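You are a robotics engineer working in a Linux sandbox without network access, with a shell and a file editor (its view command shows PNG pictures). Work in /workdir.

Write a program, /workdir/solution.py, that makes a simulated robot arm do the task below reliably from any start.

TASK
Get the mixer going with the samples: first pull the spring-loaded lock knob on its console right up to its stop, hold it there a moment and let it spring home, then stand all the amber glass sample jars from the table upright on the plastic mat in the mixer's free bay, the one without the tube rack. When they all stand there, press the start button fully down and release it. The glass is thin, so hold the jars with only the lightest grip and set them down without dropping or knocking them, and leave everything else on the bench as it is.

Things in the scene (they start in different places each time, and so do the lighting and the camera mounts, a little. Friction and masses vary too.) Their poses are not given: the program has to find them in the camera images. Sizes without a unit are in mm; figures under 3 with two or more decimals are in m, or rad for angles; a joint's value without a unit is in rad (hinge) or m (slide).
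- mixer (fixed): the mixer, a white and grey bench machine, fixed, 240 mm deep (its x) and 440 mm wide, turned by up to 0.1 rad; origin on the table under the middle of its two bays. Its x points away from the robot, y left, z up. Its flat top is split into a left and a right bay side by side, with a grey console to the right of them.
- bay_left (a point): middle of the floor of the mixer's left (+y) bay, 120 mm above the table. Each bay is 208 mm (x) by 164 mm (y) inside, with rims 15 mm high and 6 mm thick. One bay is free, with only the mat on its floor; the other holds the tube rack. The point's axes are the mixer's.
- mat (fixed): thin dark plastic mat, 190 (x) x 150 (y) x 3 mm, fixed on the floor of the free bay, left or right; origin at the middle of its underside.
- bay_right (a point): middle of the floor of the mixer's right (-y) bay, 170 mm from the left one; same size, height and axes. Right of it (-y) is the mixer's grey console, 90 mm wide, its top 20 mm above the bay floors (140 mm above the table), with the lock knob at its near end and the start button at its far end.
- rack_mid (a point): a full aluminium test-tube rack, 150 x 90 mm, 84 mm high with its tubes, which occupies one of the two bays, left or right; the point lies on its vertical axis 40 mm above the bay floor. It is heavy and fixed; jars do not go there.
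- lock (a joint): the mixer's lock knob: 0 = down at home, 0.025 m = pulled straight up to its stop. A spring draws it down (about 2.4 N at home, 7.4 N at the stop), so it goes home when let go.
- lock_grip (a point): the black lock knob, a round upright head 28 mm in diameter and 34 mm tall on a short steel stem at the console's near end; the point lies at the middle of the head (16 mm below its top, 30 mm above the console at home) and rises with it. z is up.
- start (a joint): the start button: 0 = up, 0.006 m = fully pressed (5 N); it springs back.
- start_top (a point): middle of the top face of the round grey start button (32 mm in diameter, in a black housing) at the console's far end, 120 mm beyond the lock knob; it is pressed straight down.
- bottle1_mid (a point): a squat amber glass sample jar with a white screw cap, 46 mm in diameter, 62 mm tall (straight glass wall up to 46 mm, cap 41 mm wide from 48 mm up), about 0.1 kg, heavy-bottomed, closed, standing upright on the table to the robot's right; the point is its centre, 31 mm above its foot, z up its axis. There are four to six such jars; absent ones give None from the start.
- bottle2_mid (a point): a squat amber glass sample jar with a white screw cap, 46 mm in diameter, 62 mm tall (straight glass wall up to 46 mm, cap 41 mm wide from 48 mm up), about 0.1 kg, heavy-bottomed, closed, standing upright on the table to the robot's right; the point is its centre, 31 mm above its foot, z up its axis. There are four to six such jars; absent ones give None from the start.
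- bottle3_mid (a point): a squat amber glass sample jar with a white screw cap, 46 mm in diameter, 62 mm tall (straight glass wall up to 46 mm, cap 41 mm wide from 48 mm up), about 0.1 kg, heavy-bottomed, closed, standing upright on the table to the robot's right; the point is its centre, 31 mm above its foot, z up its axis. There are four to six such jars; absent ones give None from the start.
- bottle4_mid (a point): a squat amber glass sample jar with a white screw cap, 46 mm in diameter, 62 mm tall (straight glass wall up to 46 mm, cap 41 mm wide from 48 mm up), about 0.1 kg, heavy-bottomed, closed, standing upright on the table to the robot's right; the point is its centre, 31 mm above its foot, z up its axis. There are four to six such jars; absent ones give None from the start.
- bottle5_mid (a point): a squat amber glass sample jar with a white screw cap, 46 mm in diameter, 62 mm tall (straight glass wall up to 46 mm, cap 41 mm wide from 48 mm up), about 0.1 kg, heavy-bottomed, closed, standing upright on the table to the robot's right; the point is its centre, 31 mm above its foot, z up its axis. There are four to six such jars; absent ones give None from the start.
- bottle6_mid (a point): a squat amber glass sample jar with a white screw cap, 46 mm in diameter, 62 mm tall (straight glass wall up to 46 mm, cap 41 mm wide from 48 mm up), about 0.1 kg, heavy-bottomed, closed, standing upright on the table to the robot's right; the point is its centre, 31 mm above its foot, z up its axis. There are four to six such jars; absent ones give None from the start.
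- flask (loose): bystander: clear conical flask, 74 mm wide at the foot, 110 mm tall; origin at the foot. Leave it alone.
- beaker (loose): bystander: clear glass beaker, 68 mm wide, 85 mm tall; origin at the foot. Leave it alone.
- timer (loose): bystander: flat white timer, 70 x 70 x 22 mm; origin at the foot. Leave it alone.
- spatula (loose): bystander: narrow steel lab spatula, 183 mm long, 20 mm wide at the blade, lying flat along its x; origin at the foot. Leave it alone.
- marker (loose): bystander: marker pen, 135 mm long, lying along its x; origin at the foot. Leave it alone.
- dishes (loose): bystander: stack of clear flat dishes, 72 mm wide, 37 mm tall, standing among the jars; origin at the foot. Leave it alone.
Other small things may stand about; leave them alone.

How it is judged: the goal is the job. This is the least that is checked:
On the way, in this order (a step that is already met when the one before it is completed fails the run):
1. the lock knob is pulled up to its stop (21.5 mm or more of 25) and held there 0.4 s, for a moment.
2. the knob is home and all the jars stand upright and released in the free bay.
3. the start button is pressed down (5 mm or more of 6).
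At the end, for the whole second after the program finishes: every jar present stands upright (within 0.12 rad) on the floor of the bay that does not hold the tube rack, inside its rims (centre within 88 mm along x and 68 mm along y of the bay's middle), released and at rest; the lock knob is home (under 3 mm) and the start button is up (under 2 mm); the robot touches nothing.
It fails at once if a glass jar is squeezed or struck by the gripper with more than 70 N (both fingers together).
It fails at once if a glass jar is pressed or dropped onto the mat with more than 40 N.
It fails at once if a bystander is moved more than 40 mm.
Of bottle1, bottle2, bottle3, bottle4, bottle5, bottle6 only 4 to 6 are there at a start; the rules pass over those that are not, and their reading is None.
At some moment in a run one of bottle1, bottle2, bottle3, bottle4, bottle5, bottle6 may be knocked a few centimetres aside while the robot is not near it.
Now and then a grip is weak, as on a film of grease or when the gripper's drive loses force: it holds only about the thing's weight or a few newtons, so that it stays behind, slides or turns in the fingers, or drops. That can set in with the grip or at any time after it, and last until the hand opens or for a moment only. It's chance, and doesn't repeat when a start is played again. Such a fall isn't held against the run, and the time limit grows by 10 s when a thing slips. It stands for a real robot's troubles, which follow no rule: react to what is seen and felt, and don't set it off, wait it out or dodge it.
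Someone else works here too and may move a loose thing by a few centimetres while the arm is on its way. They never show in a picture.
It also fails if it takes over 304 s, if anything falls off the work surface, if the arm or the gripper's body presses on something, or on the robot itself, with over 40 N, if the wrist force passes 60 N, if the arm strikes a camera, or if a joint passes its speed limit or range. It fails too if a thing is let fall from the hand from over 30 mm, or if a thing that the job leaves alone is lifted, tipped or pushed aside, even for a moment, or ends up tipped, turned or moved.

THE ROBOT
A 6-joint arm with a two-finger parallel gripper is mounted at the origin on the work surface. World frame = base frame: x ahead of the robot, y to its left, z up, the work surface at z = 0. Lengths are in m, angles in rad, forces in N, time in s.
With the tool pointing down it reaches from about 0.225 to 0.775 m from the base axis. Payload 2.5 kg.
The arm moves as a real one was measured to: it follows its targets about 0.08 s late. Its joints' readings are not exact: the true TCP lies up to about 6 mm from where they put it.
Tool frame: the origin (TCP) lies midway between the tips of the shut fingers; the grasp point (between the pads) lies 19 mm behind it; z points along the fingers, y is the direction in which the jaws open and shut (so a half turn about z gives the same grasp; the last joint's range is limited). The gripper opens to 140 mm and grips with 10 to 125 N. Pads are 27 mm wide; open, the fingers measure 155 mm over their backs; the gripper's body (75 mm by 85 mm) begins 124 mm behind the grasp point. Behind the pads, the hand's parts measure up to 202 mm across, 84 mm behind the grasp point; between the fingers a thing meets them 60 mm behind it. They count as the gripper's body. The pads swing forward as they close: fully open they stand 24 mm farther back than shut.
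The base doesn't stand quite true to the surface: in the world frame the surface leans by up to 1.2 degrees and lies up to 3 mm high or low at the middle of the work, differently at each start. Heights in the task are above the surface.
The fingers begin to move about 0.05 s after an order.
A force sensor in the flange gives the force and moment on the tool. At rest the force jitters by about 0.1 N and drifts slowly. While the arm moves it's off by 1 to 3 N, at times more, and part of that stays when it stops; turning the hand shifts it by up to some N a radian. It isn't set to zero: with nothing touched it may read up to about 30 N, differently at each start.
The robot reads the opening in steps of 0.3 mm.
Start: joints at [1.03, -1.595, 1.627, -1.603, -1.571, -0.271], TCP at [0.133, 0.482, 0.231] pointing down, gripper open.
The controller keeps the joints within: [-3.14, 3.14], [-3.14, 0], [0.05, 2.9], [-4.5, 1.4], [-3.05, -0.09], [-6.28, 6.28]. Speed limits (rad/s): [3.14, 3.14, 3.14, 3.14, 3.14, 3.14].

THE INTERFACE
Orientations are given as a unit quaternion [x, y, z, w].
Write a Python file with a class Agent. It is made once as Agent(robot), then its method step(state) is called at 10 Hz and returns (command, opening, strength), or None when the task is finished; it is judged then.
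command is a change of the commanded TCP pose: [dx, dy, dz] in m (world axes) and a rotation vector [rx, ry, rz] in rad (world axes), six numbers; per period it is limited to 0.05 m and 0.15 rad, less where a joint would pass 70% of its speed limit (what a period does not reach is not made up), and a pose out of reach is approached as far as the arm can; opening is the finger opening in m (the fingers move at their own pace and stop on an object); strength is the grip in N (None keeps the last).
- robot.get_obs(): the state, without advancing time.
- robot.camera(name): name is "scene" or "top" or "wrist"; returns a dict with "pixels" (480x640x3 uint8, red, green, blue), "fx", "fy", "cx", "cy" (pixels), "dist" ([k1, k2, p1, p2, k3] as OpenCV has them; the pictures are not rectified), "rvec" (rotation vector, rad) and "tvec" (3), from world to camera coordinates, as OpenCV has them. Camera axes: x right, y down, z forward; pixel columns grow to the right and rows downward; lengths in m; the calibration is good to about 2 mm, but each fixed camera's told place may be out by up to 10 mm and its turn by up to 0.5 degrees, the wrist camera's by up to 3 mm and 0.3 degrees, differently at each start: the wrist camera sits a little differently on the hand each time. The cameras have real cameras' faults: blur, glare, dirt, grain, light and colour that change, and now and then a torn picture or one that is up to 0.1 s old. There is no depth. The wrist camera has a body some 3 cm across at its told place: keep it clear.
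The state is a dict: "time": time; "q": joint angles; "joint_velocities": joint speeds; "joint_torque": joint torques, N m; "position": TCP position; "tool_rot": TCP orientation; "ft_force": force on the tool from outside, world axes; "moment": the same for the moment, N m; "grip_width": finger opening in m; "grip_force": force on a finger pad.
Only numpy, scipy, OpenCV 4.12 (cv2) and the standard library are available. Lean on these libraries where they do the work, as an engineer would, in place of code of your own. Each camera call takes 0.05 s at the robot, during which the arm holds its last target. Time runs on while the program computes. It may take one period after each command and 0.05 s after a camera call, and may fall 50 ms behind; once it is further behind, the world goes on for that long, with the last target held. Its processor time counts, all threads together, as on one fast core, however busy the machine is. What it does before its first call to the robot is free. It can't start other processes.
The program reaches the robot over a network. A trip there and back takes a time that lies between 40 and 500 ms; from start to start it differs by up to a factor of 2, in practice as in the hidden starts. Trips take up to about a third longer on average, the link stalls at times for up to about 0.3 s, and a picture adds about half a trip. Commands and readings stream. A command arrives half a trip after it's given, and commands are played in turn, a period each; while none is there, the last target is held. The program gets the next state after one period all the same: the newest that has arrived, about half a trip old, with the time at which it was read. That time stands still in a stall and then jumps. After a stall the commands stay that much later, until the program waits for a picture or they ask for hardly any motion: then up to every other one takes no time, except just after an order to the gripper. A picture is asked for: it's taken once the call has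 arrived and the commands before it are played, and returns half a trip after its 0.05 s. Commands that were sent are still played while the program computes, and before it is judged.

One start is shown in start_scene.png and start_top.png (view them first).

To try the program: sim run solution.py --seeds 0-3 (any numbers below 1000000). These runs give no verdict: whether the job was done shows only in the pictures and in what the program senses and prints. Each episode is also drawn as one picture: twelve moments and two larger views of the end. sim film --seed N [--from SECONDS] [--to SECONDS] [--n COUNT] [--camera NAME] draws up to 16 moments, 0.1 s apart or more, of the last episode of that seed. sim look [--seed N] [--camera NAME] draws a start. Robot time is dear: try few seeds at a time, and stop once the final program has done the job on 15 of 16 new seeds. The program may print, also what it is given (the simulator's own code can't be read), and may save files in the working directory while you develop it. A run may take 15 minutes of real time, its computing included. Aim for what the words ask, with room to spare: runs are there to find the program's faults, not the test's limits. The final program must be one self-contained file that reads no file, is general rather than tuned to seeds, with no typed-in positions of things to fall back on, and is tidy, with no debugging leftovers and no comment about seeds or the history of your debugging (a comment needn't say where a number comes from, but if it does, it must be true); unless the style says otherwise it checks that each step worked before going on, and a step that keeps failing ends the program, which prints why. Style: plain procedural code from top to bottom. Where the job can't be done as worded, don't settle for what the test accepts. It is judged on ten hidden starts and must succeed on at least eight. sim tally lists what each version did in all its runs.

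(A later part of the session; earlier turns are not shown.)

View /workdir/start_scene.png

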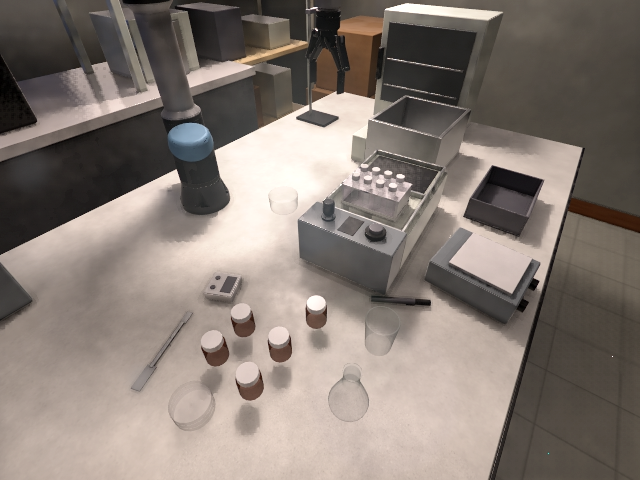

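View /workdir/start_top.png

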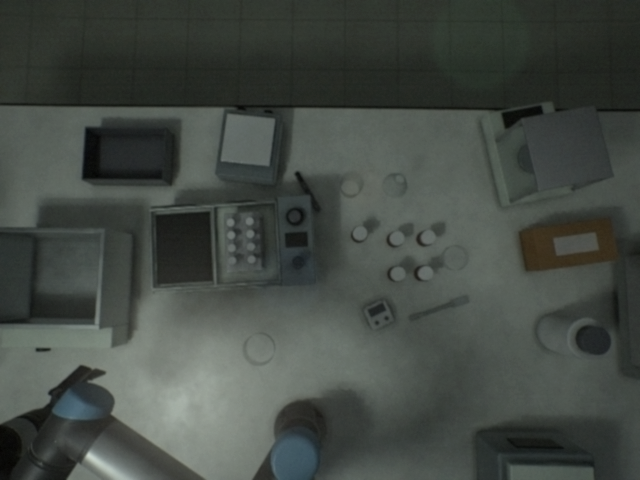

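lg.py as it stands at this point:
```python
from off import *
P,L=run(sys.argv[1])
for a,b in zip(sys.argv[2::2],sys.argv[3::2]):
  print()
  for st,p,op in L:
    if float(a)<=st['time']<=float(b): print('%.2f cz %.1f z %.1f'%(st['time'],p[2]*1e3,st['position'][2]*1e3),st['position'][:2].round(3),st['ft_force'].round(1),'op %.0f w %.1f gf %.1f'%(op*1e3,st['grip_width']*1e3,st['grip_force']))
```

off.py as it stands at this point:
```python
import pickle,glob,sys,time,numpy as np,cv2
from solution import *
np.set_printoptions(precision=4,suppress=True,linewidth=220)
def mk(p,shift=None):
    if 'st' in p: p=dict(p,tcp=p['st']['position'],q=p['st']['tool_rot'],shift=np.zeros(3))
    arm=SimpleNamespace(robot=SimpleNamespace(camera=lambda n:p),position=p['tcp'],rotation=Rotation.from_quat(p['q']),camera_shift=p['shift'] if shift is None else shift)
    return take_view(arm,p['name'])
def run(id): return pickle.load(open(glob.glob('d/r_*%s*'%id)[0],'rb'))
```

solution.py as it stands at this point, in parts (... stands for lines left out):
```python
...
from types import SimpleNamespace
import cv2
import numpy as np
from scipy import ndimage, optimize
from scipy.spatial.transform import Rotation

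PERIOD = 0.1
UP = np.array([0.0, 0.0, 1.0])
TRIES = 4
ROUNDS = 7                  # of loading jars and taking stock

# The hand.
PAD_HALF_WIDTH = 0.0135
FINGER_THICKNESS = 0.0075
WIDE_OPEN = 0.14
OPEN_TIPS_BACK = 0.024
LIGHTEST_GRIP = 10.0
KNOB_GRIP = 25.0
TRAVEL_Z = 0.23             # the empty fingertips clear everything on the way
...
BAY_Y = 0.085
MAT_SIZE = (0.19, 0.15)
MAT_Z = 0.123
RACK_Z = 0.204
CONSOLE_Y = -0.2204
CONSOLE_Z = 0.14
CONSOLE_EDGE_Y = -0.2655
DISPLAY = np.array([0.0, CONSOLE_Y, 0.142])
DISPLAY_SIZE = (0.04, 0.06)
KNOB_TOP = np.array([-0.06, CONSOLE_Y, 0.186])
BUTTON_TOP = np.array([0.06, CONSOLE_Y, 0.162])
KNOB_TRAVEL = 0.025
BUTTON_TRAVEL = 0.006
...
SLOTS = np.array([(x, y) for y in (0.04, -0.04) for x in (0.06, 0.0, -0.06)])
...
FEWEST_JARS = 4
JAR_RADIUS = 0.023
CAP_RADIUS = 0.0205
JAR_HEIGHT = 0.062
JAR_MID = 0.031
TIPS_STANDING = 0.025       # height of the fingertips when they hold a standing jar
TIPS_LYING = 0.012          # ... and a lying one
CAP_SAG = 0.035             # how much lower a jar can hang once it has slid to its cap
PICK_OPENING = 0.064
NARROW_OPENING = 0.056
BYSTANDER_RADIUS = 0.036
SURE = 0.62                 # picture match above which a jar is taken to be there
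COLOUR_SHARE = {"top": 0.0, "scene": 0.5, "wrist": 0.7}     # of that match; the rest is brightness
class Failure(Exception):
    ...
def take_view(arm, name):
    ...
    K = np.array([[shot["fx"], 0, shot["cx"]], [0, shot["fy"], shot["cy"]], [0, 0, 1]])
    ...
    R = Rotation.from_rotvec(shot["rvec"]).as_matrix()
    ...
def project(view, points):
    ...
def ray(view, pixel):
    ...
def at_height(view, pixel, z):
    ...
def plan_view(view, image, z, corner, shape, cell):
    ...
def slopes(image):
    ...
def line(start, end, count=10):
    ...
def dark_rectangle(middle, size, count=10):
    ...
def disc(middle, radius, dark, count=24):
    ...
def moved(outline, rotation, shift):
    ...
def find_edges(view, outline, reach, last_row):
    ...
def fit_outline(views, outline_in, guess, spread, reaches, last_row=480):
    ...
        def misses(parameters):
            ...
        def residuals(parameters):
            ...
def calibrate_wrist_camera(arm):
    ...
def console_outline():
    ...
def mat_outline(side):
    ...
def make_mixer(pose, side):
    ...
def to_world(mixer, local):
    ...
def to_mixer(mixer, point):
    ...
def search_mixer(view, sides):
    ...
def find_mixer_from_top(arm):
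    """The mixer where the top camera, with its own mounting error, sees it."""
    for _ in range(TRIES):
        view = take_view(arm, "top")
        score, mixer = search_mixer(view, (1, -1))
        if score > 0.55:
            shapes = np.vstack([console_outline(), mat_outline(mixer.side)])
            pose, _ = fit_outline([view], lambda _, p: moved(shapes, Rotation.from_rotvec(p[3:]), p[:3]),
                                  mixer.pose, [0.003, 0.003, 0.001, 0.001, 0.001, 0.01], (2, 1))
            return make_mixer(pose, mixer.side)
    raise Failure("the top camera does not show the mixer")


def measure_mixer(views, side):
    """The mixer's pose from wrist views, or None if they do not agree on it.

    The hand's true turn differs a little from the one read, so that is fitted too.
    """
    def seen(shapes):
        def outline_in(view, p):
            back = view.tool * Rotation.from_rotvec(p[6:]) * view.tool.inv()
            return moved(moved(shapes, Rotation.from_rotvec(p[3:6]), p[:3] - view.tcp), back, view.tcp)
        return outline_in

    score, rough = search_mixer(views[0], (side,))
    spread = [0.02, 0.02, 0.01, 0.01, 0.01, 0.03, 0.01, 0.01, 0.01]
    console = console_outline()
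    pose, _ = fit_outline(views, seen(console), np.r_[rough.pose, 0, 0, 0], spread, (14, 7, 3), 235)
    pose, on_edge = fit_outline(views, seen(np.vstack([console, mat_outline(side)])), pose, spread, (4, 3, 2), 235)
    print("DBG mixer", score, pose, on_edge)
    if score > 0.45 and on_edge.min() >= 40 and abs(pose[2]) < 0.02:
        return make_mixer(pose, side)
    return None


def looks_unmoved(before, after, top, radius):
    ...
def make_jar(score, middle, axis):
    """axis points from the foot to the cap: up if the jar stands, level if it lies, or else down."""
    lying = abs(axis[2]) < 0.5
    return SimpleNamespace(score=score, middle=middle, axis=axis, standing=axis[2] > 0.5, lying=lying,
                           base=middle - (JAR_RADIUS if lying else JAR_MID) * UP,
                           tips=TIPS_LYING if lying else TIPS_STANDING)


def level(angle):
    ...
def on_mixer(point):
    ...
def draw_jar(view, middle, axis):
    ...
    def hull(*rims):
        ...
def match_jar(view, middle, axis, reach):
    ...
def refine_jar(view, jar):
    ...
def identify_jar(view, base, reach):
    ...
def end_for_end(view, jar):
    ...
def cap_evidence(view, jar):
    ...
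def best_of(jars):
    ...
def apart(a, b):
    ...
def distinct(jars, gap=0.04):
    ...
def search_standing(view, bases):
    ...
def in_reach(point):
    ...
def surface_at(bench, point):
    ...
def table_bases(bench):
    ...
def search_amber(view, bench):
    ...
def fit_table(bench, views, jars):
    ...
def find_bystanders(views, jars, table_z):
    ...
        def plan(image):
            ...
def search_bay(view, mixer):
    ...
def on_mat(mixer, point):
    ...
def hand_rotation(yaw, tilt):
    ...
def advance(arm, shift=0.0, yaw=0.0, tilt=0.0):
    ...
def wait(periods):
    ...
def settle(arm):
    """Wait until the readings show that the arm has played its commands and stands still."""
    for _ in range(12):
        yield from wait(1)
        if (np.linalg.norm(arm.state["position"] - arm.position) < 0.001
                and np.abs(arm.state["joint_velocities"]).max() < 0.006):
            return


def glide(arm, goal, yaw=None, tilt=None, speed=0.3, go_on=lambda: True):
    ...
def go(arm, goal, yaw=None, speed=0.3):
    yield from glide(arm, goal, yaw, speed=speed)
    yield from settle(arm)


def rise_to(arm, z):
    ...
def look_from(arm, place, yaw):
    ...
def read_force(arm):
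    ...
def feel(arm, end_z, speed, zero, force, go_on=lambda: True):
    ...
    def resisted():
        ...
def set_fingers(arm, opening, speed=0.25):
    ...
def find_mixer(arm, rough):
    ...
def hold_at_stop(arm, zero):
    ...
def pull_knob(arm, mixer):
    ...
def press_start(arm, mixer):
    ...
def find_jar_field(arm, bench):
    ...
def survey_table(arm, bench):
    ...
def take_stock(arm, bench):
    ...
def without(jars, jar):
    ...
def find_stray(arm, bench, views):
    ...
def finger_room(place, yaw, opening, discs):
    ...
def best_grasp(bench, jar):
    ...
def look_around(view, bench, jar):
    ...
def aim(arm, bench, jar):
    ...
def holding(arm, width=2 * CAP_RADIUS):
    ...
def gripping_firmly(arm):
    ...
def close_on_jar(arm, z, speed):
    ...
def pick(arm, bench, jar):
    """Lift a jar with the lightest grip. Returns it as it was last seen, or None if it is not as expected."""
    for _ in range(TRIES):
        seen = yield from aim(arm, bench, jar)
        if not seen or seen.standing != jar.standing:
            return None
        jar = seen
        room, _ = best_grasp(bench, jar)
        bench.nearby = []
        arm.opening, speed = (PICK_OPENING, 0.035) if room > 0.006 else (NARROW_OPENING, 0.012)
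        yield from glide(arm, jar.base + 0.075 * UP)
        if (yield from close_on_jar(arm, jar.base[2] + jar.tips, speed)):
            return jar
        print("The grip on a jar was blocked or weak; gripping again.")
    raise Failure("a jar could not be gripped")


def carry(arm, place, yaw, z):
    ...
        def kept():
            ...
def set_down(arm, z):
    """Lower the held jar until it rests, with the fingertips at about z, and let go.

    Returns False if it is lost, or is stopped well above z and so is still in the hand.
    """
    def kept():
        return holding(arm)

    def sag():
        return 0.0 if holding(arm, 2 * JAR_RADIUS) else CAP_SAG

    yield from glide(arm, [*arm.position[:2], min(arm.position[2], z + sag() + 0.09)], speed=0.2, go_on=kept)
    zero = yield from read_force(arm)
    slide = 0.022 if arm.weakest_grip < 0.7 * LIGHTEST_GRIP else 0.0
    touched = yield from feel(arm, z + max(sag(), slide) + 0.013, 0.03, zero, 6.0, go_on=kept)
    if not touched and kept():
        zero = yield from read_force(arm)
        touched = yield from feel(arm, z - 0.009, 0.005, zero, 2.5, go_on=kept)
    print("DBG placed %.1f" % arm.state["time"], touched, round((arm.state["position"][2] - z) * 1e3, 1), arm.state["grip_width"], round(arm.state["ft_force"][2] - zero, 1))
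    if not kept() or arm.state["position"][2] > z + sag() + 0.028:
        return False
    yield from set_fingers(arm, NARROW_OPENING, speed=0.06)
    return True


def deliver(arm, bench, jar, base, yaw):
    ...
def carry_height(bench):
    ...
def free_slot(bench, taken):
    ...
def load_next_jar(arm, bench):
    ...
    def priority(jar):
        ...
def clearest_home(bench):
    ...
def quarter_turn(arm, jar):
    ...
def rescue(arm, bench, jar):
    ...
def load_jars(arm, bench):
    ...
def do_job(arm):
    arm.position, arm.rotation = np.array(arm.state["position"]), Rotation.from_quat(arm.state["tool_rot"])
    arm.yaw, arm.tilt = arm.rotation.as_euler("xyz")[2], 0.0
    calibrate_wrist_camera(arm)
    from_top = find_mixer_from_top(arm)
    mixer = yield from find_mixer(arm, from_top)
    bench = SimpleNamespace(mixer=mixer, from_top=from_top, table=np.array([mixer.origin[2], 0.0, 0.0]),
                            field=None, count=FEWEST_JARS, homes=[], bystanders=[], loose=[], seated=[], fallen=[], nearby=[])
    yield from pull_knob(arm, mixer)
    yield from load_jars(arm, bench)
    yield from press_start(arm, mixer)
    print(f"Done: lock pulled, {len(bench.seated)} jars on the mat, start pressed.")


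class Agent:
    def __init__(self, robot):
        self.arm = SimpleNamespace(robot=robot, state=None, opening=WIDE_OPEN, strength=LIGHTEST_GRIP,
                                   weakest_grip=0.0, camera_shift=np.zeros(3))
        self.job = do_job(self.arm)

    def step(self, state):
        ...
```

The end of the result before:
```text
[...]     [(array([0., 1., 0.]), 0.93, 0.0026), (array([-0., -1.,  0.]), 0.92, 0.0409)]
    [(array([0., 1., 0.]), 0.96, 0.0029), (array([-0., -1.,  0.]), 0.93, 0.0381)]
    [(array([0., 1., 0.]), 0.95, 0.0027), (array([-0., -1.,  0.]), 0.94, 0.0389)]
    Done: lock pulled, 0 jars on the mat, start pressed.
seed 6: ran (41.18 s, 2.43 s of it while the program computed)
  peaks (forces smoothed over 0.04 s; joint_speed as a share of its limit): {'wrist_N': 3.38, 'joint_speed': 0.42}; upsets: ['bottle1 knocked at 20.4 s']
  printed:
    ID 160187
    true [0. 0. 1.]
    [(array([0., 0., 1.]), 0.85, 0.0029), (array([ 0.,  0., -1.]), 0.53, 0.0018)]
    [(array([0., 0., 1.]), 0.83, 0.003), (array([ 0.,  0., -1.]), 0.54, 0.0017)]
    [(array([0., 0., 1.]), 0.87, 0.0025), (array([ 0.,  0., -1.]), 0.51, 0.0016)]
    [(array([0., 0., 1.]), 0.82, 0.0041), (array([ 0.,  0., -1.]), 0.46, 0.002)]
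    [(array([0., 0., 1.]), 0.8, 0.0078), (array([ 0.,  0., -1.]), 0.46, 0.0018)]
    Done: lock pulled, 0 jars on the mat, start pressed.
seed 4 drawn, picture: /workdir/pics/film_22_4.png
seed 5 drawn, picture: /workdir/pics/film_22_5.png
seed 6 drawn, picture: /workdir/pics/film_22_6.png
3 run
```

```bash
cd /workdir; sim film --seed 4 --from 19 --to 34 --n 12 --camera wrist; python3 lg.py 214502 20 33 | awk 'NR%4==0'; python3 lg.py 160187 21 28 | awk 'NR%3==0'
```

View /workdir/pics/part_5_4.png

```text
picture: /workdir/pics/part_5_4.png
20.23 cz 75.4 z 80.0 [ 0.507 -0.452] [-14.8   2.8  -7.3] op 64 w 63.9 gf 0.0
20.63 cz 67.4 z 71.8 [ 0.507 -0.452] [-16.1   2.3  -7.4] op 64 w 63.9 gf 0.0
21.02 cz 59.4 z 64.0 [ 0.507 -0.452] [-16.9   3.   -7.8] op 64 w 63.9 gf 0.0
21.43 cz 51.4 z 55.8 [ 0.507 -0.452] [-15.6   2.6  -7.1] op 64 w 63.9 gf 0.0
21.83 cz 43.4 z 47.8 [ 0.507 -0.452] [-16.1   3.1  -7.5] op 64 w 63.9 gf 0.0
22.23 cz 35.4 z 40.0 [ 0.507 -0.452] [-14.8   3.3  -7.7] op 64 w 63.9 gf 0.0
22.63 cz 29.4 z 31.8 [ 0.507 -0.452] [-15.7   2.5  -7.7] op 64 w 63.9 gf 0.0
23.03 cz 29.4 z 29.5 [ 0.507 -0.452] [-15.3   2.7  -7.8] op 49 w 58.1 gf 0.0
23.43 cz 33.2 z 29.6 [ 0.507 -0.452] [-15.8   2.5  -6.7] op 34 w 45.3 gf 10.8
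23.83 cz 54.9 z 43.7 [ 0.507 -0.452] [-15.   2.  -8.] op 34 w 44.8 gf 9.9
24.23 cz 58.4 z 58.4 [ 0.507 -0.442] [-15.9   2.6  -8.5] op 34 w 43.6 gf 9.9
24.63 cz 58.4 z 58.2 [ 0.507 -0.442] [-15.5   3.   -9.5] op 34 w 43.4 gf 9.9
25.03 cz 58.4 z 58.9 [ 0.507 -0.442] [-16.7   2.3  -1.1] op 34 w 41.4 gf 10.0
25.43 cz 58.4 z 58.3 [ 0.507 -0.442] [-15.1   3.   -7.4] op 34 w 40.0 gf 9.9
25.83 cz 58.4 z 58.3 [ 0.507 -0.442] [-14.7   2.2  -7.1] op 34 w 40.0 gf 9.9
26.23 cz 58.4 z 58.4 [ 0.507 -0.442] [-16.    2.   -4.6] op 34 w 40.0 gf 10.1
26.62 cz 58.4 z 58.5 [ 0.507 -0.442] [-15.5   1.5  -3.6] op 34 w 40.0 gf 10.2
27.03 cz 58.4 z 58.5 [ 0.507 -0.442] [-15.8   1.   -2.4] op 34 w 40.0 gf 10.8
27.43 cz 58.4 z 59.0 [ 0.507 -0.442] [-15.   -0.3   2.7] op 34 w 40.0 gf 13.4
27.83 cz 58.4 z 59.2 [ 0.507 -0.442] [-15.5  -1.1   4.2] op 34 w 40.0 gf 14.0
28.23 cz 64.4 z 63.3 [ 0.507 -0.442] [-15.7   0.2  -6.6] op 34 w 40.0 gf 10.8
28.63 cz 64.4 z 64.4 [ 0.507 -0.442] [-15.5   0.   -5.1] op 56 w 45.9 gf 0.0
29.02 cz 100.4 z 68.1 [ 0.507 -0.442] [-15.5   1.4  -6.2] op 56 w 55.9 gf 0.0
29.43 cz 119.4 z 117.6 [ 0.507 -0.442] [-15.4   0.9  -4.5] op 56 w 55.9 gf 0.0
29.83 cz 119.4 z 119.2 [ 0.507 -0.442] [-14.9   0.1  -5.5] op 56 w 55.9 gf 0.0
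30.23 cz 119.4 z 119.4 [ 0.507 -0.442] [-15.    1.1  -5.5] op 56 w 55.9 gf 0.0
30.63 cz 119.4 z 119.5 [ 0.507 -0.442] [-15.4   2.3  -5.5] op 56 w 55.9 gf 0.0
31.03 cz 119.4 z 119.5 [ 0.507 -0.442] [-15.9   2.4  -6.3] op 56 w 55.9 gf 0.0
31.43 cz 187.0 z 136.4 [ 0.507 -0.442] [-16.3   2.2  -8. ] op 56 w 55.9 gf 0.0
31.82 cz 230.0 z 219.4 [ 0.507 -0.442] [-15.5   1.8  -4.5] op 140 w 55.9 gf 0.0
32.23 cz 230.0 z 230.0 [ 0.506 -0.442] [-15.7   1.8  -6.3] op 140 w 128.4 gf 0.0
32.62 cz 230.0 z 230.0 [ 0.499 -0.443] [-17.5   2.9  -4.8] op 140 w 140.1 gf 0.0
21.16 cz 81.1 z 86.6 [ 0.51  -0.454] [-10.6  16.3   5.4] op 64 w 63.9 gf 0.0
21.45 cz 75.1 z 80.8 [ 0.51  -0.454] [-11.3  16.6   6.2] op 64 w 63.9 gf 0.0
21.76 cz 69.1 z 74.6 [ 0.51  -0.454] [-11.   15.9   6.6] op 64 w 63.9 gf 0.0
22.06 cz 63.1 z 68.6 [ 0.51  -0.454] [-11.2  16.7   5.3] op 64 w 63.9 gf 0.0
22.36 cz 57.1 z 62.6 [ 0.51  -0.454] [-11.4  16.1   5.8] op 64 w 63.9 gf 0.0
22.66 cz 51.1 z 56.7 [ 0.51  -0.454] [-11.2  17.2   4.2] op 64 w 63.9 gf 0.0
22.96 cz 45.1 z 50.6 [ 0.51  -0.454] [-11.   16.5   5. ] op 64 w 63.9 gf 0.0
23.25 cz 39.1 z 44.8 [ 0.51  -0.454] [-11.1  15.9   6.1] op 64 w 63.9 gf 0.0
23.56 cz 33.1 z 38.6 [ 0.51  -0.454] [-10.7  16.6   5.5] op 64 w 63.9 gf 0.0
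23.86 cz 27.1 z 32.6 [ 0.51  -0.454] [-11.1  16.9   5.5] op 64 w 63.9 gf 0.0
24.15 cz 27.1 z 27.2 [ 0.51  -0.454] [-10.7  16.1   5.4] op 64 w 63.9 gf 0.0
24.46 cz 27.1 z 27.1 [ 0.51  -0.454] [-10.6  16.    5.8] op 49 w 59.2 gf 0.0
24.76 cz 27.1 z 27.3 [ 0.51  -0.455] [-10.7  16.5   5.9] op 34 w 45.0 gf 10.4
25.06 cz 37.4 z 28.1 [ 0.51  -0.454] [-10.7  16.9   5. ] op 34 w 45.3 gf 4.7
25.36 cz 34.4 z 37.3 [ 0.51  -0.455] [-10.5  17.    6. ] op 34 w 45.3 gf 3.9
25.66 cz 31.4 z 34.2 [ 0.51  -0.454] [-10.3  16.6   5.4] op 34 w 45.3 gf 4.1
25.95 cz 28.4 z 31.3 [ 0.51  -0.454] [-11.   16.1   6. ] op 34 w 45.3 gf 4.3
26.25 cz 27.1 z 28.3 [ 0.51  -0.454] [-10.1  16.5   6. ] op 34 w 45.3 gf 4.5
26.56 cz 27.1 z 27.2 [ 0.51  -0.454] [-10.6  16.2   6.3] op 46 w 45.3 gf 4.6
26.85 cz 27.1 z 27.1 [ 0.51  -0.454] [-10.4  16.4   5.8] op 64 w 51.4 gf 0.0
27.16 cz 44.6 z 27.1 [ 0.51  -0.454] [-10.6  16.2   5.5] op 64 w 63.9 gf 0.0
27.45 cz 92.4 z 47.5 [ 0.51  -0.454] [-11.1  16.9   3.6] op 64 w 63.9 gf 0.0
27.76 cz 112.1 z 93.5 [ 0.51  -0.455] [-10.2  15.9   5.4] op 64 w 63.9 gf 0.0
```

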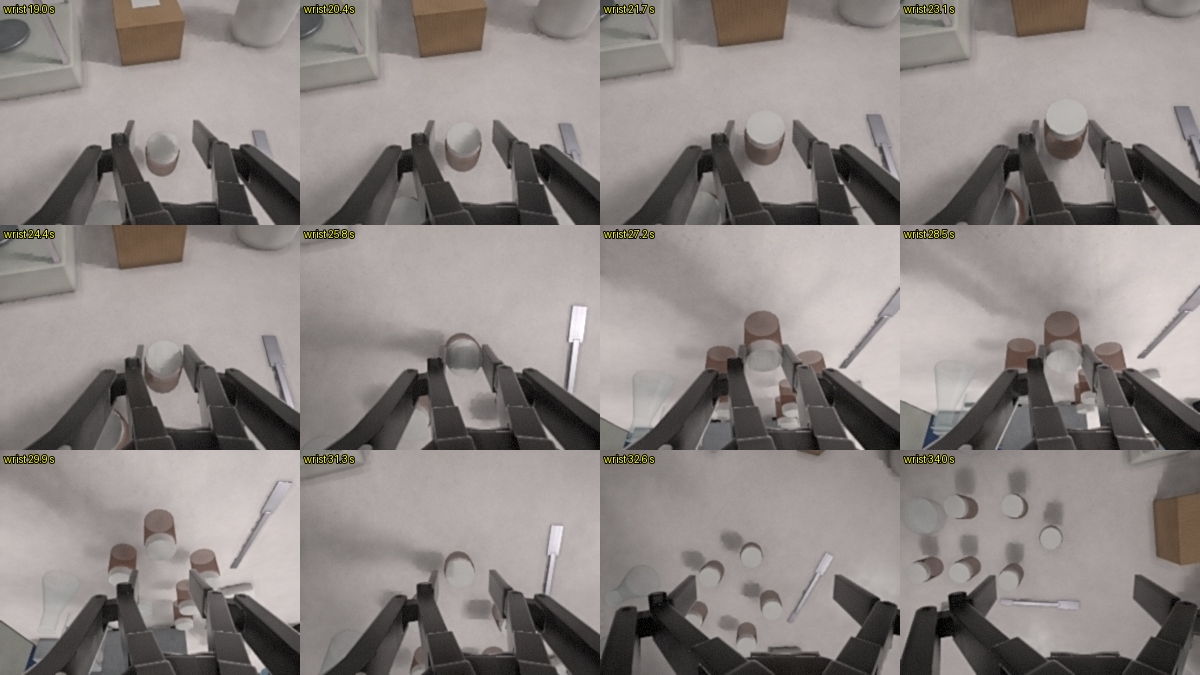

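```bash
cd /workdir; python3 - <<'E'
s=open('solution.py').read()
def rep(a,b):
    global s
    assert s.count(a)==1,(a,s.count(a))
    s=s.replace(a,b)
rep("feel(arm, z + max(sag(), slide) + 0.013, 0.03","feel(arm, min(arm.position[2], z + max(sag(), slide) + 0.013), 0.03")
rep("ROUNDS = 7 ","ROUNDS = 9 ")
rep('''    """Wait until the readings show that the arm has played its commands and stands still."""
    for _ in range(12):
        yield from wait(1)
        if (np.linalg.norm(arm.state["position"] - arm.position) < 0.001
                and np.abs(arm.state["joint_velocities"]).max() < 0.006):
            return
''','''    """Wait until the readings show the arm standing still at its target. Returns whether they do."""
    for _ in range(14):
        yield from wait(1)
        if (np.linalg.norm(arm.state["position"] - arm.position) < 0.001
                and (Rotation.from_quat(arm.state["tool_rot"]) * arm.rotation.inv()).magnitude() < 0.01
                and np.abs(arm.state["joint_velocities"]).max() < 0.006):
            return True
    return False


def adopt_readings(arm):
    """Take the pose that is read as the target, with the yaw counted on from the last one."""
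    arm.position, arm.rotation = np.array(arm.state["position"]), Rotation.from_quat(arm.state["tool_rot"])
    _, arm.tilt, yaw = arm.rotation.as_euler("xyz")
    arm.yaw += (yaw - arm.yaw + np.pi) % (2 * np.pi) - np.pi
''')
rep('''    yield from glide(arm, goal, yaw, speed=speed)
    yield from settle(arm)
''','''    """Glide to a pose with the fingers down and stand still there, making up what the controller cut short."""
    yaw = arm.yaw if yaw is None else yaw
    for _ in range(TRIES):
        yield from glide(arm, goal, yaw, 0.0, speed)
        if (yield from settle(arm)):
            return
        print("DBG unsettled", arm.state["time"], arm.state["position"] - arm.position)
        adopt_readings(arm)
    raise Failure("the arm does not reach its target")
''')
rep('''    arm.position, arm.rotation = np.array(arm.state["position"]), Rotation.from_quat(arm.state["tool_rot"])
    arm.yaw, arm.tilt = arm.rotation.as_euler("xyz")[2], 0.0
''','''    adopt_readings(arm)
''')
rep("state=None, opening","state=None, yaw=0.0, opening")
rep("tips=TIPS_LYING if lying else TIPS_STANDING)","tips=(TIPS_OVER_RIM if on_mixer(middle) else TIPS_LYING) if lying else TIPS_STANDING)")
rep('''CAP_SAG =''','''TIPS_OVER_RIM = 0.018       # ... and one that lies in a bay, where they must clear the rims
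CAP_SAG =''')
rep("if room > 0.006 else","if room > 0.006 and not jar.lying else")
open('solution.py','w').write(s)
E
mkdir -p lk; for s in $(seq 100 139); do for c in top scene; do f=$(sim look --seed $s --camera $c | awk '{print $2}'); mv $f lk/${c}_$s.png; done; done
cat > an13.py <<'E'
from off import *
import solution;solution.print=lambda *a:None
P=pickle.load(open(sorted(glob.glob('d/f_*'))[2],'rb'))[0];ims=[]
for s in range(100,140):
    t=mk(dict(P[0],pixels=cv2.imread(f'lk/top_{s}.png')[...,::-1].copy()));c=mk(dict(P[1],pixels=cv2.imread(f'lk/scene_{s}.png')[...,::-1].copy()))
    r=[search_mixer(t,(k,)) for k in(1,-1)];m=max(r,key=lambda x:x[0])[1]
    b=SimpleNamespace(mixer=m,table=np.zeros(3))
    print(s,round(r[0][0],2),round(r[1][0],2),m.pose[[0,1,5]],[round(j.score,2) for j in search_standing(c,table_bases(b))])
E
python3 an13.py
```

```text
100 0.76 0.38 [ 0.532  0.263 -0.06 ] [0.89, 0.86, 0.86, 0.85, 0.84, 0.8]
101 0.47 0.89 [ 0.541  0.221 -0.04 ] [0.92, 0.9, 0.9, 0.9, 0.89, 0.89]
102 0.5 0.86 [0.499 0.257 0.   ] [0.95, 0.95, 0.94, 0.93, 0.93, 0.9]
103 0.86 0.48 [0.526 0.239 0.04 ] [0.93, 0.91, 0.87, 0.86, 0.83, 0.77]
104 0.91 0.39 [ 0.544  0.263 -0.06 ] [0.92, 0.91, 0.9, 0.88, 0.86]
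105 0.47 0.65 [0.544 0.254 0.   ] [0.89, 0.88, 0.88, 0.87, 0.85, 0.78]
106 0.69 0.38 [0.538 0.215 0.04 ] [0.9, 0.89, 0.88, 0.87]
107 0.51 0.88 [0.544 0.254 0.06 ] [0.93, 0.91, 0.84, 0.76, 0.66]
108 0.49 0.72 [ 0.496  0.227 -0.08 ] [0.92, 0.91, 0.9, 0.89, 0.88, 0.87]
109 0.88 0.35 [ 0.544  0.272 -0.04 ] [0.91, 0.91, 0.9, 0.8, 0.64]
110 0.89 0.45 [ 0.505  0.227 -0.06 ] [0.93, 0.91, 0.89, 0.87, 0.84, 0.63]
111 0.47 0.91 [0.514 0.26  0.06 ] [0.94, 0.94, 0.93, 0.88, 0.82]
112 0.77 0.36 [ 0.529  0.263 -0.1  ] [0.93, 0.93, 0.92, 0.92, 0.91, 0.67]
113 0.5 0.85 [0.514 0.233 0.12 ] [0.9, 0.9, 0.89, 0.88, 0.84, 0.82, 0.64, 0.64]
114 0.43 0.77 [0.544 0.257 0.   ] [0.93, 0.91, 0.85, 0.85, 0.67, 0.64]
115 0.46 0.73 [0.55  0.248 0.1  ] [0.91, 0.91, 0.91, 0.86]
116 0.67 0.34 [0.544 0.275 0.1  ] [0.91, 0.91, 0.9, 0.83, 0.82, 0.79]
117 0.53 0.85 [0.511 0.248 0.1  ] [0.94, 0.93, 0.93, 0.93, 0.88, 0.87]
118 0.68 0.42 [0.514 0.224 0.04 ] [0.95, 0.94, 0.93, 0.9, 0.89]
119 0.88 0.35 [0.523 0.251 0.02 ] [0.92, 0.91, 0.9, 0.9, 0.9, 0.87]
120 0.9 0.43 [ 0.505  0.233 -0.06 ] [0.92, 0.92, 0.91, 0.91, 0.91, 0.86]
121 0.51 0.81 [0.511 0.236 0.04 ] [0.92, 0.9, 0.88, 0.87, 0.69, 0.65]
122 0.71 0.47 [ 0.547  0.212 -0.02 ] [0.9, 0.89, 0.86, 0.85, 0.84, 0.82]
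123 0.52 0.75 [0.508 0.242 0.08 ] [0.9, 0.89, 0.86, 0.85, 0.78]
124 0.88 0.48 [0.523 0.224 0.1  ] [0.89, 0.88, 0.86, 0.84, 0.81]
125 0.63 0.38 [ 0.547  0.248 -0.02 ] [0.89, 0.87, 0.85, 0.8]
126 0.86 0.4 [0.52  0.263 0.12 ] [0.92, 0.91, 0.91, 0.88, 0.79, 0.63]
127 0.88 0.38 [ 0.508  0.251 -0.04 ] [0.94, 0.93, 0.9, 0.87]
128 0.89 0.34 [0.547 0.257 0.12 ] [0.86, 0.83, 0.83, 0.75]
129 0.5 0.89 [ 0.505  0.239 -0.02 ] [0.92, 0.9, 0.89, 0.87, 0.69]
130 0.71 0.39 [ 0.514  0.23  -0.02 ] [0.9, 0.9, 0.88, 0.87, 0.84]
131 0.89 0.47 [ 0.553  0.233 -0.06 ] [0.92, 0.91, 0.84, 0.8, 0.8]
132 0.62 0.42 [0.484 0.248 0.12 ] [0.89, 0.86, 0.84, 0.8]
133 0.57 0.75 [0.52  0.224 0.06 ] [0.91, 0.91, 0.89, 0.88]
134 0.9 0.39 [ 0.526  0.26  -0.06 ] [0.93, 0.93, 0.89, 0.86]
135 0.79 0.31 [0.508 0.266 0.02 ] [0.93, 0.92, 0.91, 0.85, 0.82, 0.62]
136 0.48 0.83 [ 0.532  0.221 -0.02 ] [0.9, 0.9, 0.9, 0.89, 0.89, 0.86]
137 0.45 0.83 [ 0.52   0.203 -0.06 ] [0.9, 0.9, 0.89, 0.89]
138 0.5 0.71 [0.532 0.269 0.1  ] [0.93, 0.93, 0.93, 0.91, 0.65]
139 0.51 0.84 [ 0.523  0.245 -0.08 ] [0.91, 0.91, 0.9, 0.9, 0.83]
```

```bash
cd /workdir; sed -i 's/if score > 0.55:/if score > 0.5:/; s/if score > 0.45 and/if score > 0.4 and/' solution.py; rm -f d/r_*
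(cat solution.py tail.py sab.py; echo "TRIG=lambda p:p[1]>0.0") > dev2.py; cat solution.py tail.py > dev.py
sim run dev2.py --seeds 101-102 > o2.txt; cut -c1-200 o2.txt | grep -v -e "DBG mat" -e around -e heights -e "DBG wrist" -e scene -e unmoved
```

```bash
cd /workdir; sleep 3; sim run dev.py --seeds 132-133 > o1.txt;  sim run dev.py --seeds 105-106 >> o1.txt; cut -c1-250 o1.txt | grep -v -e around -e heights -e scene 
```

```text
seed 101: ran (82.98 s, 4.47 s of it while the program computed)
  peaks (forces smoothed over 0.04 s; joint_speed as a share of its limit): {'wrist_N': 23.56, 'joint_speed': 0.42}; upsets: ['bottle2 knocked at 30.4 s']
  printed:
    ID 220707
    DBG mixer 0.8531623077392578 [ 0.5208  0.2208 -0.006  -0.0015 -0.0079 -0.0627  0.0092  0.009  -0.0194] [148 120 113]
    DBG knob True 0.02576317298600858 -22.589131535986034
    DBG bystanders [(0.61, [0.712, -0.27]), (0.5, [0.342, -0.248]), (0.41, [0.44, -0.17]), (0.4, [0.698, -0.094]), (0.22, [0.776, -0.035]), (0.22, [0.71, -0.631]), (0.22, [0.71, -0.632])]
    DBG hover 25.3 0.85 [-1.2 -0.   0. ] [0. 0. 1.] [ 0.044 -1.571]
    DBG placed 38.5 True 0.7 0.045314 9.9
    DBG hover 43.9 0.84 [-0.6 -0.   0. ] [0. 0. 1.] [ 0.042 -1.571]
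    SABOTAGE 50.2667 [0.5317 0.0008 0.23  ]
    A jar slipped out of the fingers.
    A jar is not where it should be; looking for it.
    DBG stray 0.9238086 0.94276834 [0.5283 0.1701 0.1402] [-0.05    0.9988  0.    ]
    DBG ends [(array([-0.05  ,  0.9988,  0.    ]), np.float32(0.94276834), np.float32(0.06237809)), (array([ 0.05  , -0.9988,  0.    ]), np.float32(0.6868573), np.float32(0.0039477763))]
    DBG hover 65.8 0.92 [-0.6 -0.6  0. ] [-0.1  1.   0. ] [-0.012 -1.471]
    The grip on a jar was blocked or weak; gripping again.
    DBG hover 70.6 0.92 [ 0. -0.  0.] [-0.1  1.   0. ] [-0.011 -1.471]
    The grip on a jar was blocked or weak; gripping again.
    DBG hover 75.0 0.93 [ 0. -0.  0.] [-0.1  1.   0. ] [-0.011 -1.471]
    The grip on a jar was blocked or weak; gripping again.
    DBG hover 79.4 0.93 [-0.  0.  0.] [-0.1  1.   0. ] [-0.011 -1.471]
    The grip on a jar was blocked or weak; gripping again.
    Stopped: a jar could not be gripped.
seed 102: ran (168.92 s, 3.88 s of it while the program computed)
  peaks (forces smoothed over 0.04 s; joint_speed as a share of its limit): {'wrist_N': 18.7, 'joint_speed': 0.42}; upsets: ['bottle4 knocked at 10.8 s', 'bottle1 was moved 26 mm at 23.2 s']
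  printed:
    ID 417599
    DBG mixer 0.8325747680664063 [ 0.5104  0.2279 -0.001   0.0106  0.003  -0.0404  0.0087  0.01   -0.0167] [144 118 117]
    DBG knob True 0.025666582544676048 -17.17024279491612
    DBG bystanders [(0.5, [0.734, -0.284]), (0.43, [0.341, -0.224]), (0.42, [0.712, -0.11]), (0.42, [0.5, -0.456]), (0.32, [0.373, 0.005]), (0.31, [0.55, -0.64]), (0.29, [0.551, -0.359])]
    DBG hover 25.0 0.88 [-0.6 -0.   0. ] [0. 0. 1.] [ 0.051 -1.571]
    DBG placed 38.0 True 1.2 0.045036 9.2
    DBG hover 43.4 0.83 [-0.   0.6  0. ] [0. 0. 1.] [ 0.037 -1.571]
    SABOTAGE 49.4667 [0.4763 0.0168 0.2351]
    A jar slipped out of the fingers.
    DBG hover 60.5 0.89 [-0.6 -0.6  0. ] [0. 0. 1.] [ 0.042 -0.04 ]
    DBG placed 71.4 True 0.1 0.045314 9.5
    DBG hover 76.7 0.87 [0. 0. 0.] [0. 0. 1.] [ 0.042 -1.571]
    DBG placed 90.0 True 2.2 0.045314 12.2
    DBG hover 95.3 0.88 [-0.7  0.9  0. ] [0. 0. 1.] [ 0.03  -0.916]
    DBG placed 108.6 True 2.5 0.045036 13.1
    DBG hover 114.0 0.62 [-2.4  3.6  0. ] [0. 0. 1.] [ 0.034 -1.571]
    DBG placed 127.2 True 3.5 0.045036 15.2
    DBG hover 132.6 0.83 [-0.6  0.6  0. ] [0. 0. 1.] [-0.04  -1.571]
    DBG placed 148.4 True 3.5 0.045314 10.1
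    DBG button True 0.006418258141476563 0.005154012198679253
    Done: lock pulled, 6 jars on the mat, start pressed.
seed 101 drawn, picture: /workdir/pics/film_24_101.png
seed 102 drawn, picture: /workdir/pics/film_24_102.png
2 run
```

```text
seed 132: ran (122.55 s, 3.0 s of it while the program computed)
  peaks (forces smoothed over 0.04 s; joint_speed as a share of its limit): {'wrist_N': 20.05, 'joint_speed': 0.41}
  printed:
    ID 204099
    DBG mixer 0.6244075012207031 [ 0.5108  0.2373 -0.001  -0.0138  0.008   0.0696  0.0155  0.0015 -0.0197] [135  90  74]
    DBG knob True 0.025665452555793222 -19.35242338294513
    DBG unmoved 0.9994912147521973 (10, 10)
    DBG wrist [([0.436, -0.345], [0.92, 0.85, 0.9, 0.9]), ([0.55, -0.158], [0.88, 0.86, 0.81]), ([0.451, -0.172], [0.81, 0.87, 0.65, 0.88]), ([0.562, -0.262], [0.86, 0.8, 0.83, 0.85])]
    DBG bystanders [(0.64, [0.707, -0.276]), (0.56, [0.56, -0.353]), (0.55, [0.335, -0.221]), (0.34, [0.724, -0.131]), (0.3, [0.78, -0.281]), (0.3, [0.695, 0.005]), (0.27, [0.596, -0.073])]
    DBG hover 24.3 0.79 [-1.2 -0.   0. ] [0. 0. 1.] [ 0.034 -1.571]
    DBG mat [(0.66, [-47.0, 20.0])]
    DBG placed 38.3 True 2.7 0.045591999999999994 7.8
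    DBG hover 43.9 0.79 [-0.6  0.6  0. ] [0. 0. 1.] [ 0.045 -1.571]
    DBG mat [(0.74, [-42.0, 20.0])]
    DBG placed 57.7 True 2.4 0.045591999999999994 11.6
    DBG hover 63.3 0.86 [-1.2  0.6  0. ] [0. 0. 1.] [ 0.038 -1.571]
    DBG mat [(0.73, [63.0, -40.0])]
    DBG placed 78.1 True 1.4 0.045591999999999994 11.4
    DBG hover 84.3 0.87 [-1.2  0.6  0. ] [0. 0. 1.] [ 0.051 -1.571]
    DBG mat [(0.72, [7.0, 41.0]), (0.68, [63.0, -40.0])]
    DBG placed 99.6 True 0.8 0.045036 10.5
    DBG wrist []
    DBG mat [(0.92, [1.0, 43.0]), (0.88, [-60.0, 42.0]), (0.84, [62.0, 44.0]), (0.82, [64.0, -37.0])]
    DBG mat [(0.92, [1.0, 43.0]), (0.88, [-60.0, 42.0]), (0.84, [62.0, 44.0]), (0.82, [64.0, -37.0])]
    DBG button True 0.006429792690997166 0.003750583136264085
    DBG unmoved 0.9996041059494019 (10, 10)
    Done: lock pulled, 4 jars on the mat, start pressed.
seed 133: ran (134.04 s, 3.03 s of it while the program computed)
  peaks (forces smoothed over 0.04 s; joint_speed as a share of its limit): {'wrist_N': 17.49, 'joint_speed': 0.41}; upsets: ['bottle1 was moved 21 mm at 23.3 s']
  printed:
    ID 713687
    DBG mixer 0.7230139923095703 [ 0.5444  0.223  -0.005  -0.0165 -0.005   0.0155  0.0108  0.0138 -0.0145] [146 117 101]
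    DBG knob True 0.02557135936334448 -17.727685287094204
    DBG unmoved 0.9994020462036133 (10, 10)
    DBG wrist [([0.506, -0.45], [0.93, 0.85, 0.95, 0.78]), ([0.445, -0.271], [0.94, 0.75, 0.67, 0.94]), ([0.564, -0.267], [0.78, 0.94, 0.94, 0.92]), ([0.566, -0.346], [0.89, 0.9, 0.88, 0.9])]
    DBG bystanders [(0.62, [0.71, -0.289]), (0.43, [0.442, -0.182]), (0.43, [0.334, -0.242]), (0.38, [0.712, -0.085]), (0.25, [0.718, -0.631]), (0.25, [0.718, -0.632]), (0.25, [0.718, -0.634])]
    DBG hover 25.1 0.92 [-1.2  0.6  0. ] [0. 0. 1.] [ 0.04  -1.571]
    DBG mat []
    DBG placed 37.1 True 7.0 0.044758 6.6
    DBG hover 42.7 0.94 [-0.6  0.6  0. ] [0. 0. 1.] [ 0.032 -1.571]
    DBG mat [(0.8, [63.0, 37.0])]
    DBG placed 55.4 True 3.8 0.045036 11.6
    DBG hover 60.8 0.92 [-1.2  1.2  0. ] [0. 0. 1.] [ 0.067 -1.571]
    DBG mat [(0.95, [4.0, 37.0]), (0.8, [63.0, 37.0])]
    DBG placed 73.9 True 4.2 0.045314 10.3
    DBG hover 79.8 0.91 [-1.2  0.6  0. ] [0. 0. 1.] [ 0.199 -1.571]
    A jar slipped out of the fingers.
    DBG wrist [([0.504, -0.47], [0.93, 0.84, 0.95, 0.63])]
    DBG mat [(0.95, [3.0, 42.0]), (0.93, [-59.0, 41.0]), (0.9, [64.0, 43.0])]
    DBG mat [(0.97, [3.0, 42.0]), (0.94, [-59.0, 41.0]), (0.93, [64.0, 43.0])]
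    DBG hover 98.8 0.91 [-0.6  0.6  0. ] [0. 0. 1.] [ 0.198 -1.571]
    DBG mat [(0.96, [-57.0, 37.0]), (0.95, [1.0, 37.0]), (0.8, [63.0, 37.0])]
    DBG placed 112.5 True 3.0 0.045036 11.7
    DBG wrist []
    DBG mat [(0.96, [3.0, 42.0]), (0.93, [-59.0, 41.0]), (0.92, [64.0, 43.0]), (0.91, [64.0, -38.0])]
    DBG mat [(0.97, [3.0, 42.0]), (0.93, [-59.0, 41.0]), (0.93, [64.0, 43.0]), (0.91, [64.0, -38.0])]
    DBG button True 0.0064158851226091 0.003146593318496149
    DBG unmoved 0.9996833801269531 (10, 10)
    Done: lock pulled, 4 jars on the mat, start pressed.
seed 132 drawn, picture: /workdir/pics/film_26_132.png
seed 133 drawn, picture: /workdir/pics/film_26_133.png
2 run
seed 105: ran (201.67 s, 4.59 s of it while the program computed)
  peaks (forces smoothed over 0.04 s; joint_speed as a share of its limit): {'wrist_N': 19.62, 'joint_speed': 0.41}; upsets: ['bottle1 was moved 29 mm at 24.1 s', 'bottle3 knocked at 39.5 s']
  printed:
    ID 051195
    DBG mixer 0.8202255249023438 [ 0.5291  0.2481 -0.001  -0.0047  0.018   0.0027  0.0108  0.01   -0.02  ] [138 116 110]
    DBG knob True 0.025578870463120712 -15.534151240830525
    DBG unmoved 0.9997353553771973 (10, 10)
    DBG wrist [([0.45, -0.36], [0.93, 0.85, 0.91, 0.83]), ([0.557, -0.167], [0.79, 0.92, 0.91, 0.84]), ([0.568, -0.35], [0.92, 0.65, 0.84, 0.92]), ([0.429, -0.176], [0.85, 0.92, 0.65, 0.9]), ([0.444, -0.259], [0.89, 0.9, 0.91, 0.91]), ([0.552, -0.255
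    DBG bystanders [(0.58, [0.51, -0.45]), (0.49, [0.722, -0.278]), (0.42, [0.326, -0.221]), (0.35, [0.743, -0.109]), (0.27, [0.731, 0.007]), (0.27, [0.614, 0.005]), (0.23, [0.374, -0.03])]
    DBG hover 25.0 0.85 [-1.2  0.6  0. ] [0. 0. 1.] [ 0.05  -1.571]
    DBG mat []
    DBG placed 37.4 True 4.1 0.045314 7.8
    DBG hover 42.8 0.79 [-1.3  0.3  0. ] [0. 0. 1.] [ 0.03  -1.309]
    DBG mat [(0.62, [20.0, 61.0])]
    DBG placed 56.0 True 1.8 0.045036 12.7
    DBG hover 61.6 0.77 [-1.3 -0.1  0. ] [0. 0. 1.] [ 0.031 -1.047]
    The grip on a jar was blocked or weak; gripping again.
    DBG hover 69.7 0.77 [-0.5 -0.3  0. ] [0. 0. 1.] [ 0.031 -1.047]
    DBG mat [(0.88, [-60.0, 37.0]), (0.62, [20.0, 58.0])]
    DBG placed 82.1 True 4.1 0.045036 7.8
    DBG hover 87.6 0.83 [-0.6 -0.   0. ] [0. 0. 1.] [ 0.058 -1.571]
    DBG mat [(0.94, [60.0, -40.0]), (0.88, [-60.0, 37.0]), (0.62, [20.0, 61.0])]
    DBG placed 100.7 True 2.4 0.045036 13.8
    DBG hover 106.2 0.85 [-1.2  0.6  0. ] [0. 0. 1.] [ 0.046 -1.571]
    DBG mat [(0.98, [2.0, -41.0]), (0.93, [60.0, -40.0]), (0.88, [-60.0, 37.0]), (0.63, [20.0, 58.0])]
    DBG placed 119.3 True 3.1 0.045036 17.5
    DBG hover 124.7 0.85 [-0.6  0.6  0. ] [0. 0. 1.] [ 0.045 -1.571]
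    DBG mat [(0.98, [-57.0, -40.0]), (0.98, [2.0, -41.0]), (0.93, [60.0, -40.0]), (0.88, [-60.0, 37.0]), (0.63, [20.0, 58.0])]
    DBG placed 137.1 True -0.0 0.045314 7.4
    DBG wrist [([0.451, -0.359], [0.92, 0.85, 0.91, 0.81])]
    DBG mat [(0.93, [4.0, -38.0]), (0.92, [-59.0, 40.0]), (0.92, [65.0, -37.0]), (0.89, [-56.0, -40.0]), (0.81, [21.0, 61.0])]
    DBG mat [(0.93, [4.0, -38.0]), (0.93, [-59.0, 40.0]), (0.91, [65.0, -37.0]), (0.89, [-56.0, -40.0]), (0.82, [21.0, 61.0])]
    DBG hover 150.7 0.91 [-1.2 -0.6  0. ] [0. 0. 1.] [0.034 0.003]
    DBG placed 161.5 True 0.2 0.045314 9.5
    DBG hover 167.4 0.87 [-0.6  0.6  0. ] [0. 0. 1.] [ 0.045 -1.571]
    DBG mat [(0.98, [2.0, -41.0]), (0.98, [-57.0, -40.0]), (0.93, [60.0, -40.0]), (0.89, [-60.0, 37.0]), (0.86, [60.0, 40.0])]
    DBG placed 181.0 True 2.9 0.045314 11.7
    DBG wrist []
    DBG mat [(0.95, [2.0, 42.0]), (0.93, [4.0, -38.0]), (0.92, [63.0, 43.0]), (0.92, [65.0, -37.0]), (0.92, [-59.0, 40.0]), (0.89, [-56.0, -40.0])]
    DBG mat [(0.95, [2.0, 42.0]), (0.93, [4.0, -38.0]), (0.92, [-59.0, 40.0]), (0.91, [62.0, 43.0]), (0.91, [65.0, -37.0]), (0.89, [-56.0, -40.0])]
    DBG button True 0.006195324241509731 0.005547378919453311
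    DBG unmoved 0.9998197555541992 (10, 10)
    Done: lock pulled, 6 jars on the mat, start pressed.
seed 106: ran (152.34 s, 3.36 s of it while the program computed)
  peaks (forces smoothed over 0.04 s; joint_speed as a share of its limit): {'wrist_N': 18.46, 'joint_speed': 0.69}; upsets: ['bottle3 knocked at 45.1 s']
  printed:
    ID 818532
    DBG mixer 0.5777945709228516 [ 0.5439  0.1988  0.0015  0.0036 -0.0018 -0.011   0.0169  0.0052 -0.0176] [129  84  80]
    DBG knob True 0.02570352830407277 -18.39335049670735
    DBG unmoved 0.9994604587554932 (10, 10)
    DBG wrist [([0.5, -0.431], [0.94, 0.8, 0.91, 0.78]), ([0.433, -0.358], [0.91, 0.9, 0.93, 0.91]), ([0.433, -0.18], [0.86, 0.89, 0.91]), ([0.545, -0.258], [0.85, 0.89, 0.89, 0.89])]
    DBG bystanders [(0.61, [0.716, -0.281]), (0.52, [0.434, -0.264]), (0.52, [0.336, -0.233]), (0.44, [0.736, -0.083]), (0.35, [0.53, 0.002]), (0.3, [0.629, 0.004]), (0.26, [0.706, -0.641])]
    DBG hover 25.1 0.85 [-1.1  0.7  0. ] [0. 0. 1.] [ 0.031 -1.702]
    DBG mat []
    DBG placed 39.1 True 3.1 0.045314 7.5
    DBG hover 44.9 0.89 [-1.2  0.6  0. ] [0. 0. 1.] [ 0.033 -1.571]
    DBG mat []
    DBG placed 59.6 True 1.7 0.045591999999999994 12.4
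    DBG hover 66.0 0.90 [-0.6  0.6  0. ] [0. 0. 1.] [ 0.038 -1.571]
    DBG mat [(0.75, [7.0, 35.0])]
    DBG placed 80.6 True 2.8 0.045314 5.7
    DBG hover 86.9 0.91 [-1.2  0.6  0. ] [0. 0. 1.] [ 0.117 -1.571]
    DBG mat [(0.75, [7.0, 35.0]), (0.64, [-54.0, 32.0])]
    DBG placed 102.0 True 3.2 0.045314 9.7
    DBG wrist []
    DBG mat [(0.95, [63.0, -36.0]), (0.89, [2.0, 43.0]), (0.88, [-61.0, 41.0]), (0.72, [66.0, 59.0])]
    DBG mat [(0.95, [63.0, -36.0]), (0.9, [2.0, 43.0]), (0.88, [-61.0, 41.0]), (0.72, [66.0, 59.0])]
    DBG unsettled 115.7333 [-0.0034 -0.0021 -0.0026]
    DBG hover 117.5 0.82 [-0.5 -0.7  0. ] [0. 0. 1.] [0.027 0.12 ]
    DBG placed 129.1 True -0.3 0.045591999999999994 11.8
    DBG wrist []
    DBG mat [(0.95, [63.0, -36.0]), (0.89, [2.0, 43.0]), (0.88, [-61.0, 41.0]), (0.84, [63.0, 44.0])]
    DBG mat [(0.95, [63.0, -36.0]), (0.89, [2.0, 43.0]), (0.88, [-61.0, 41.0]), (0.85, [63.0, 44.0])]
    DBG button True 0.0065308743493611154 0.003248910338718214
    DBG unmoved 0.9995093941688538 (10, 10)
    Done: lock pulled, 4 jars on the mat, start pressed.
seed 105 drawn, picture: /workdir/pics/film_28_105.png
seed 106 drawn, picture: /workdir/pics/film_28_106.png
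2 run
```

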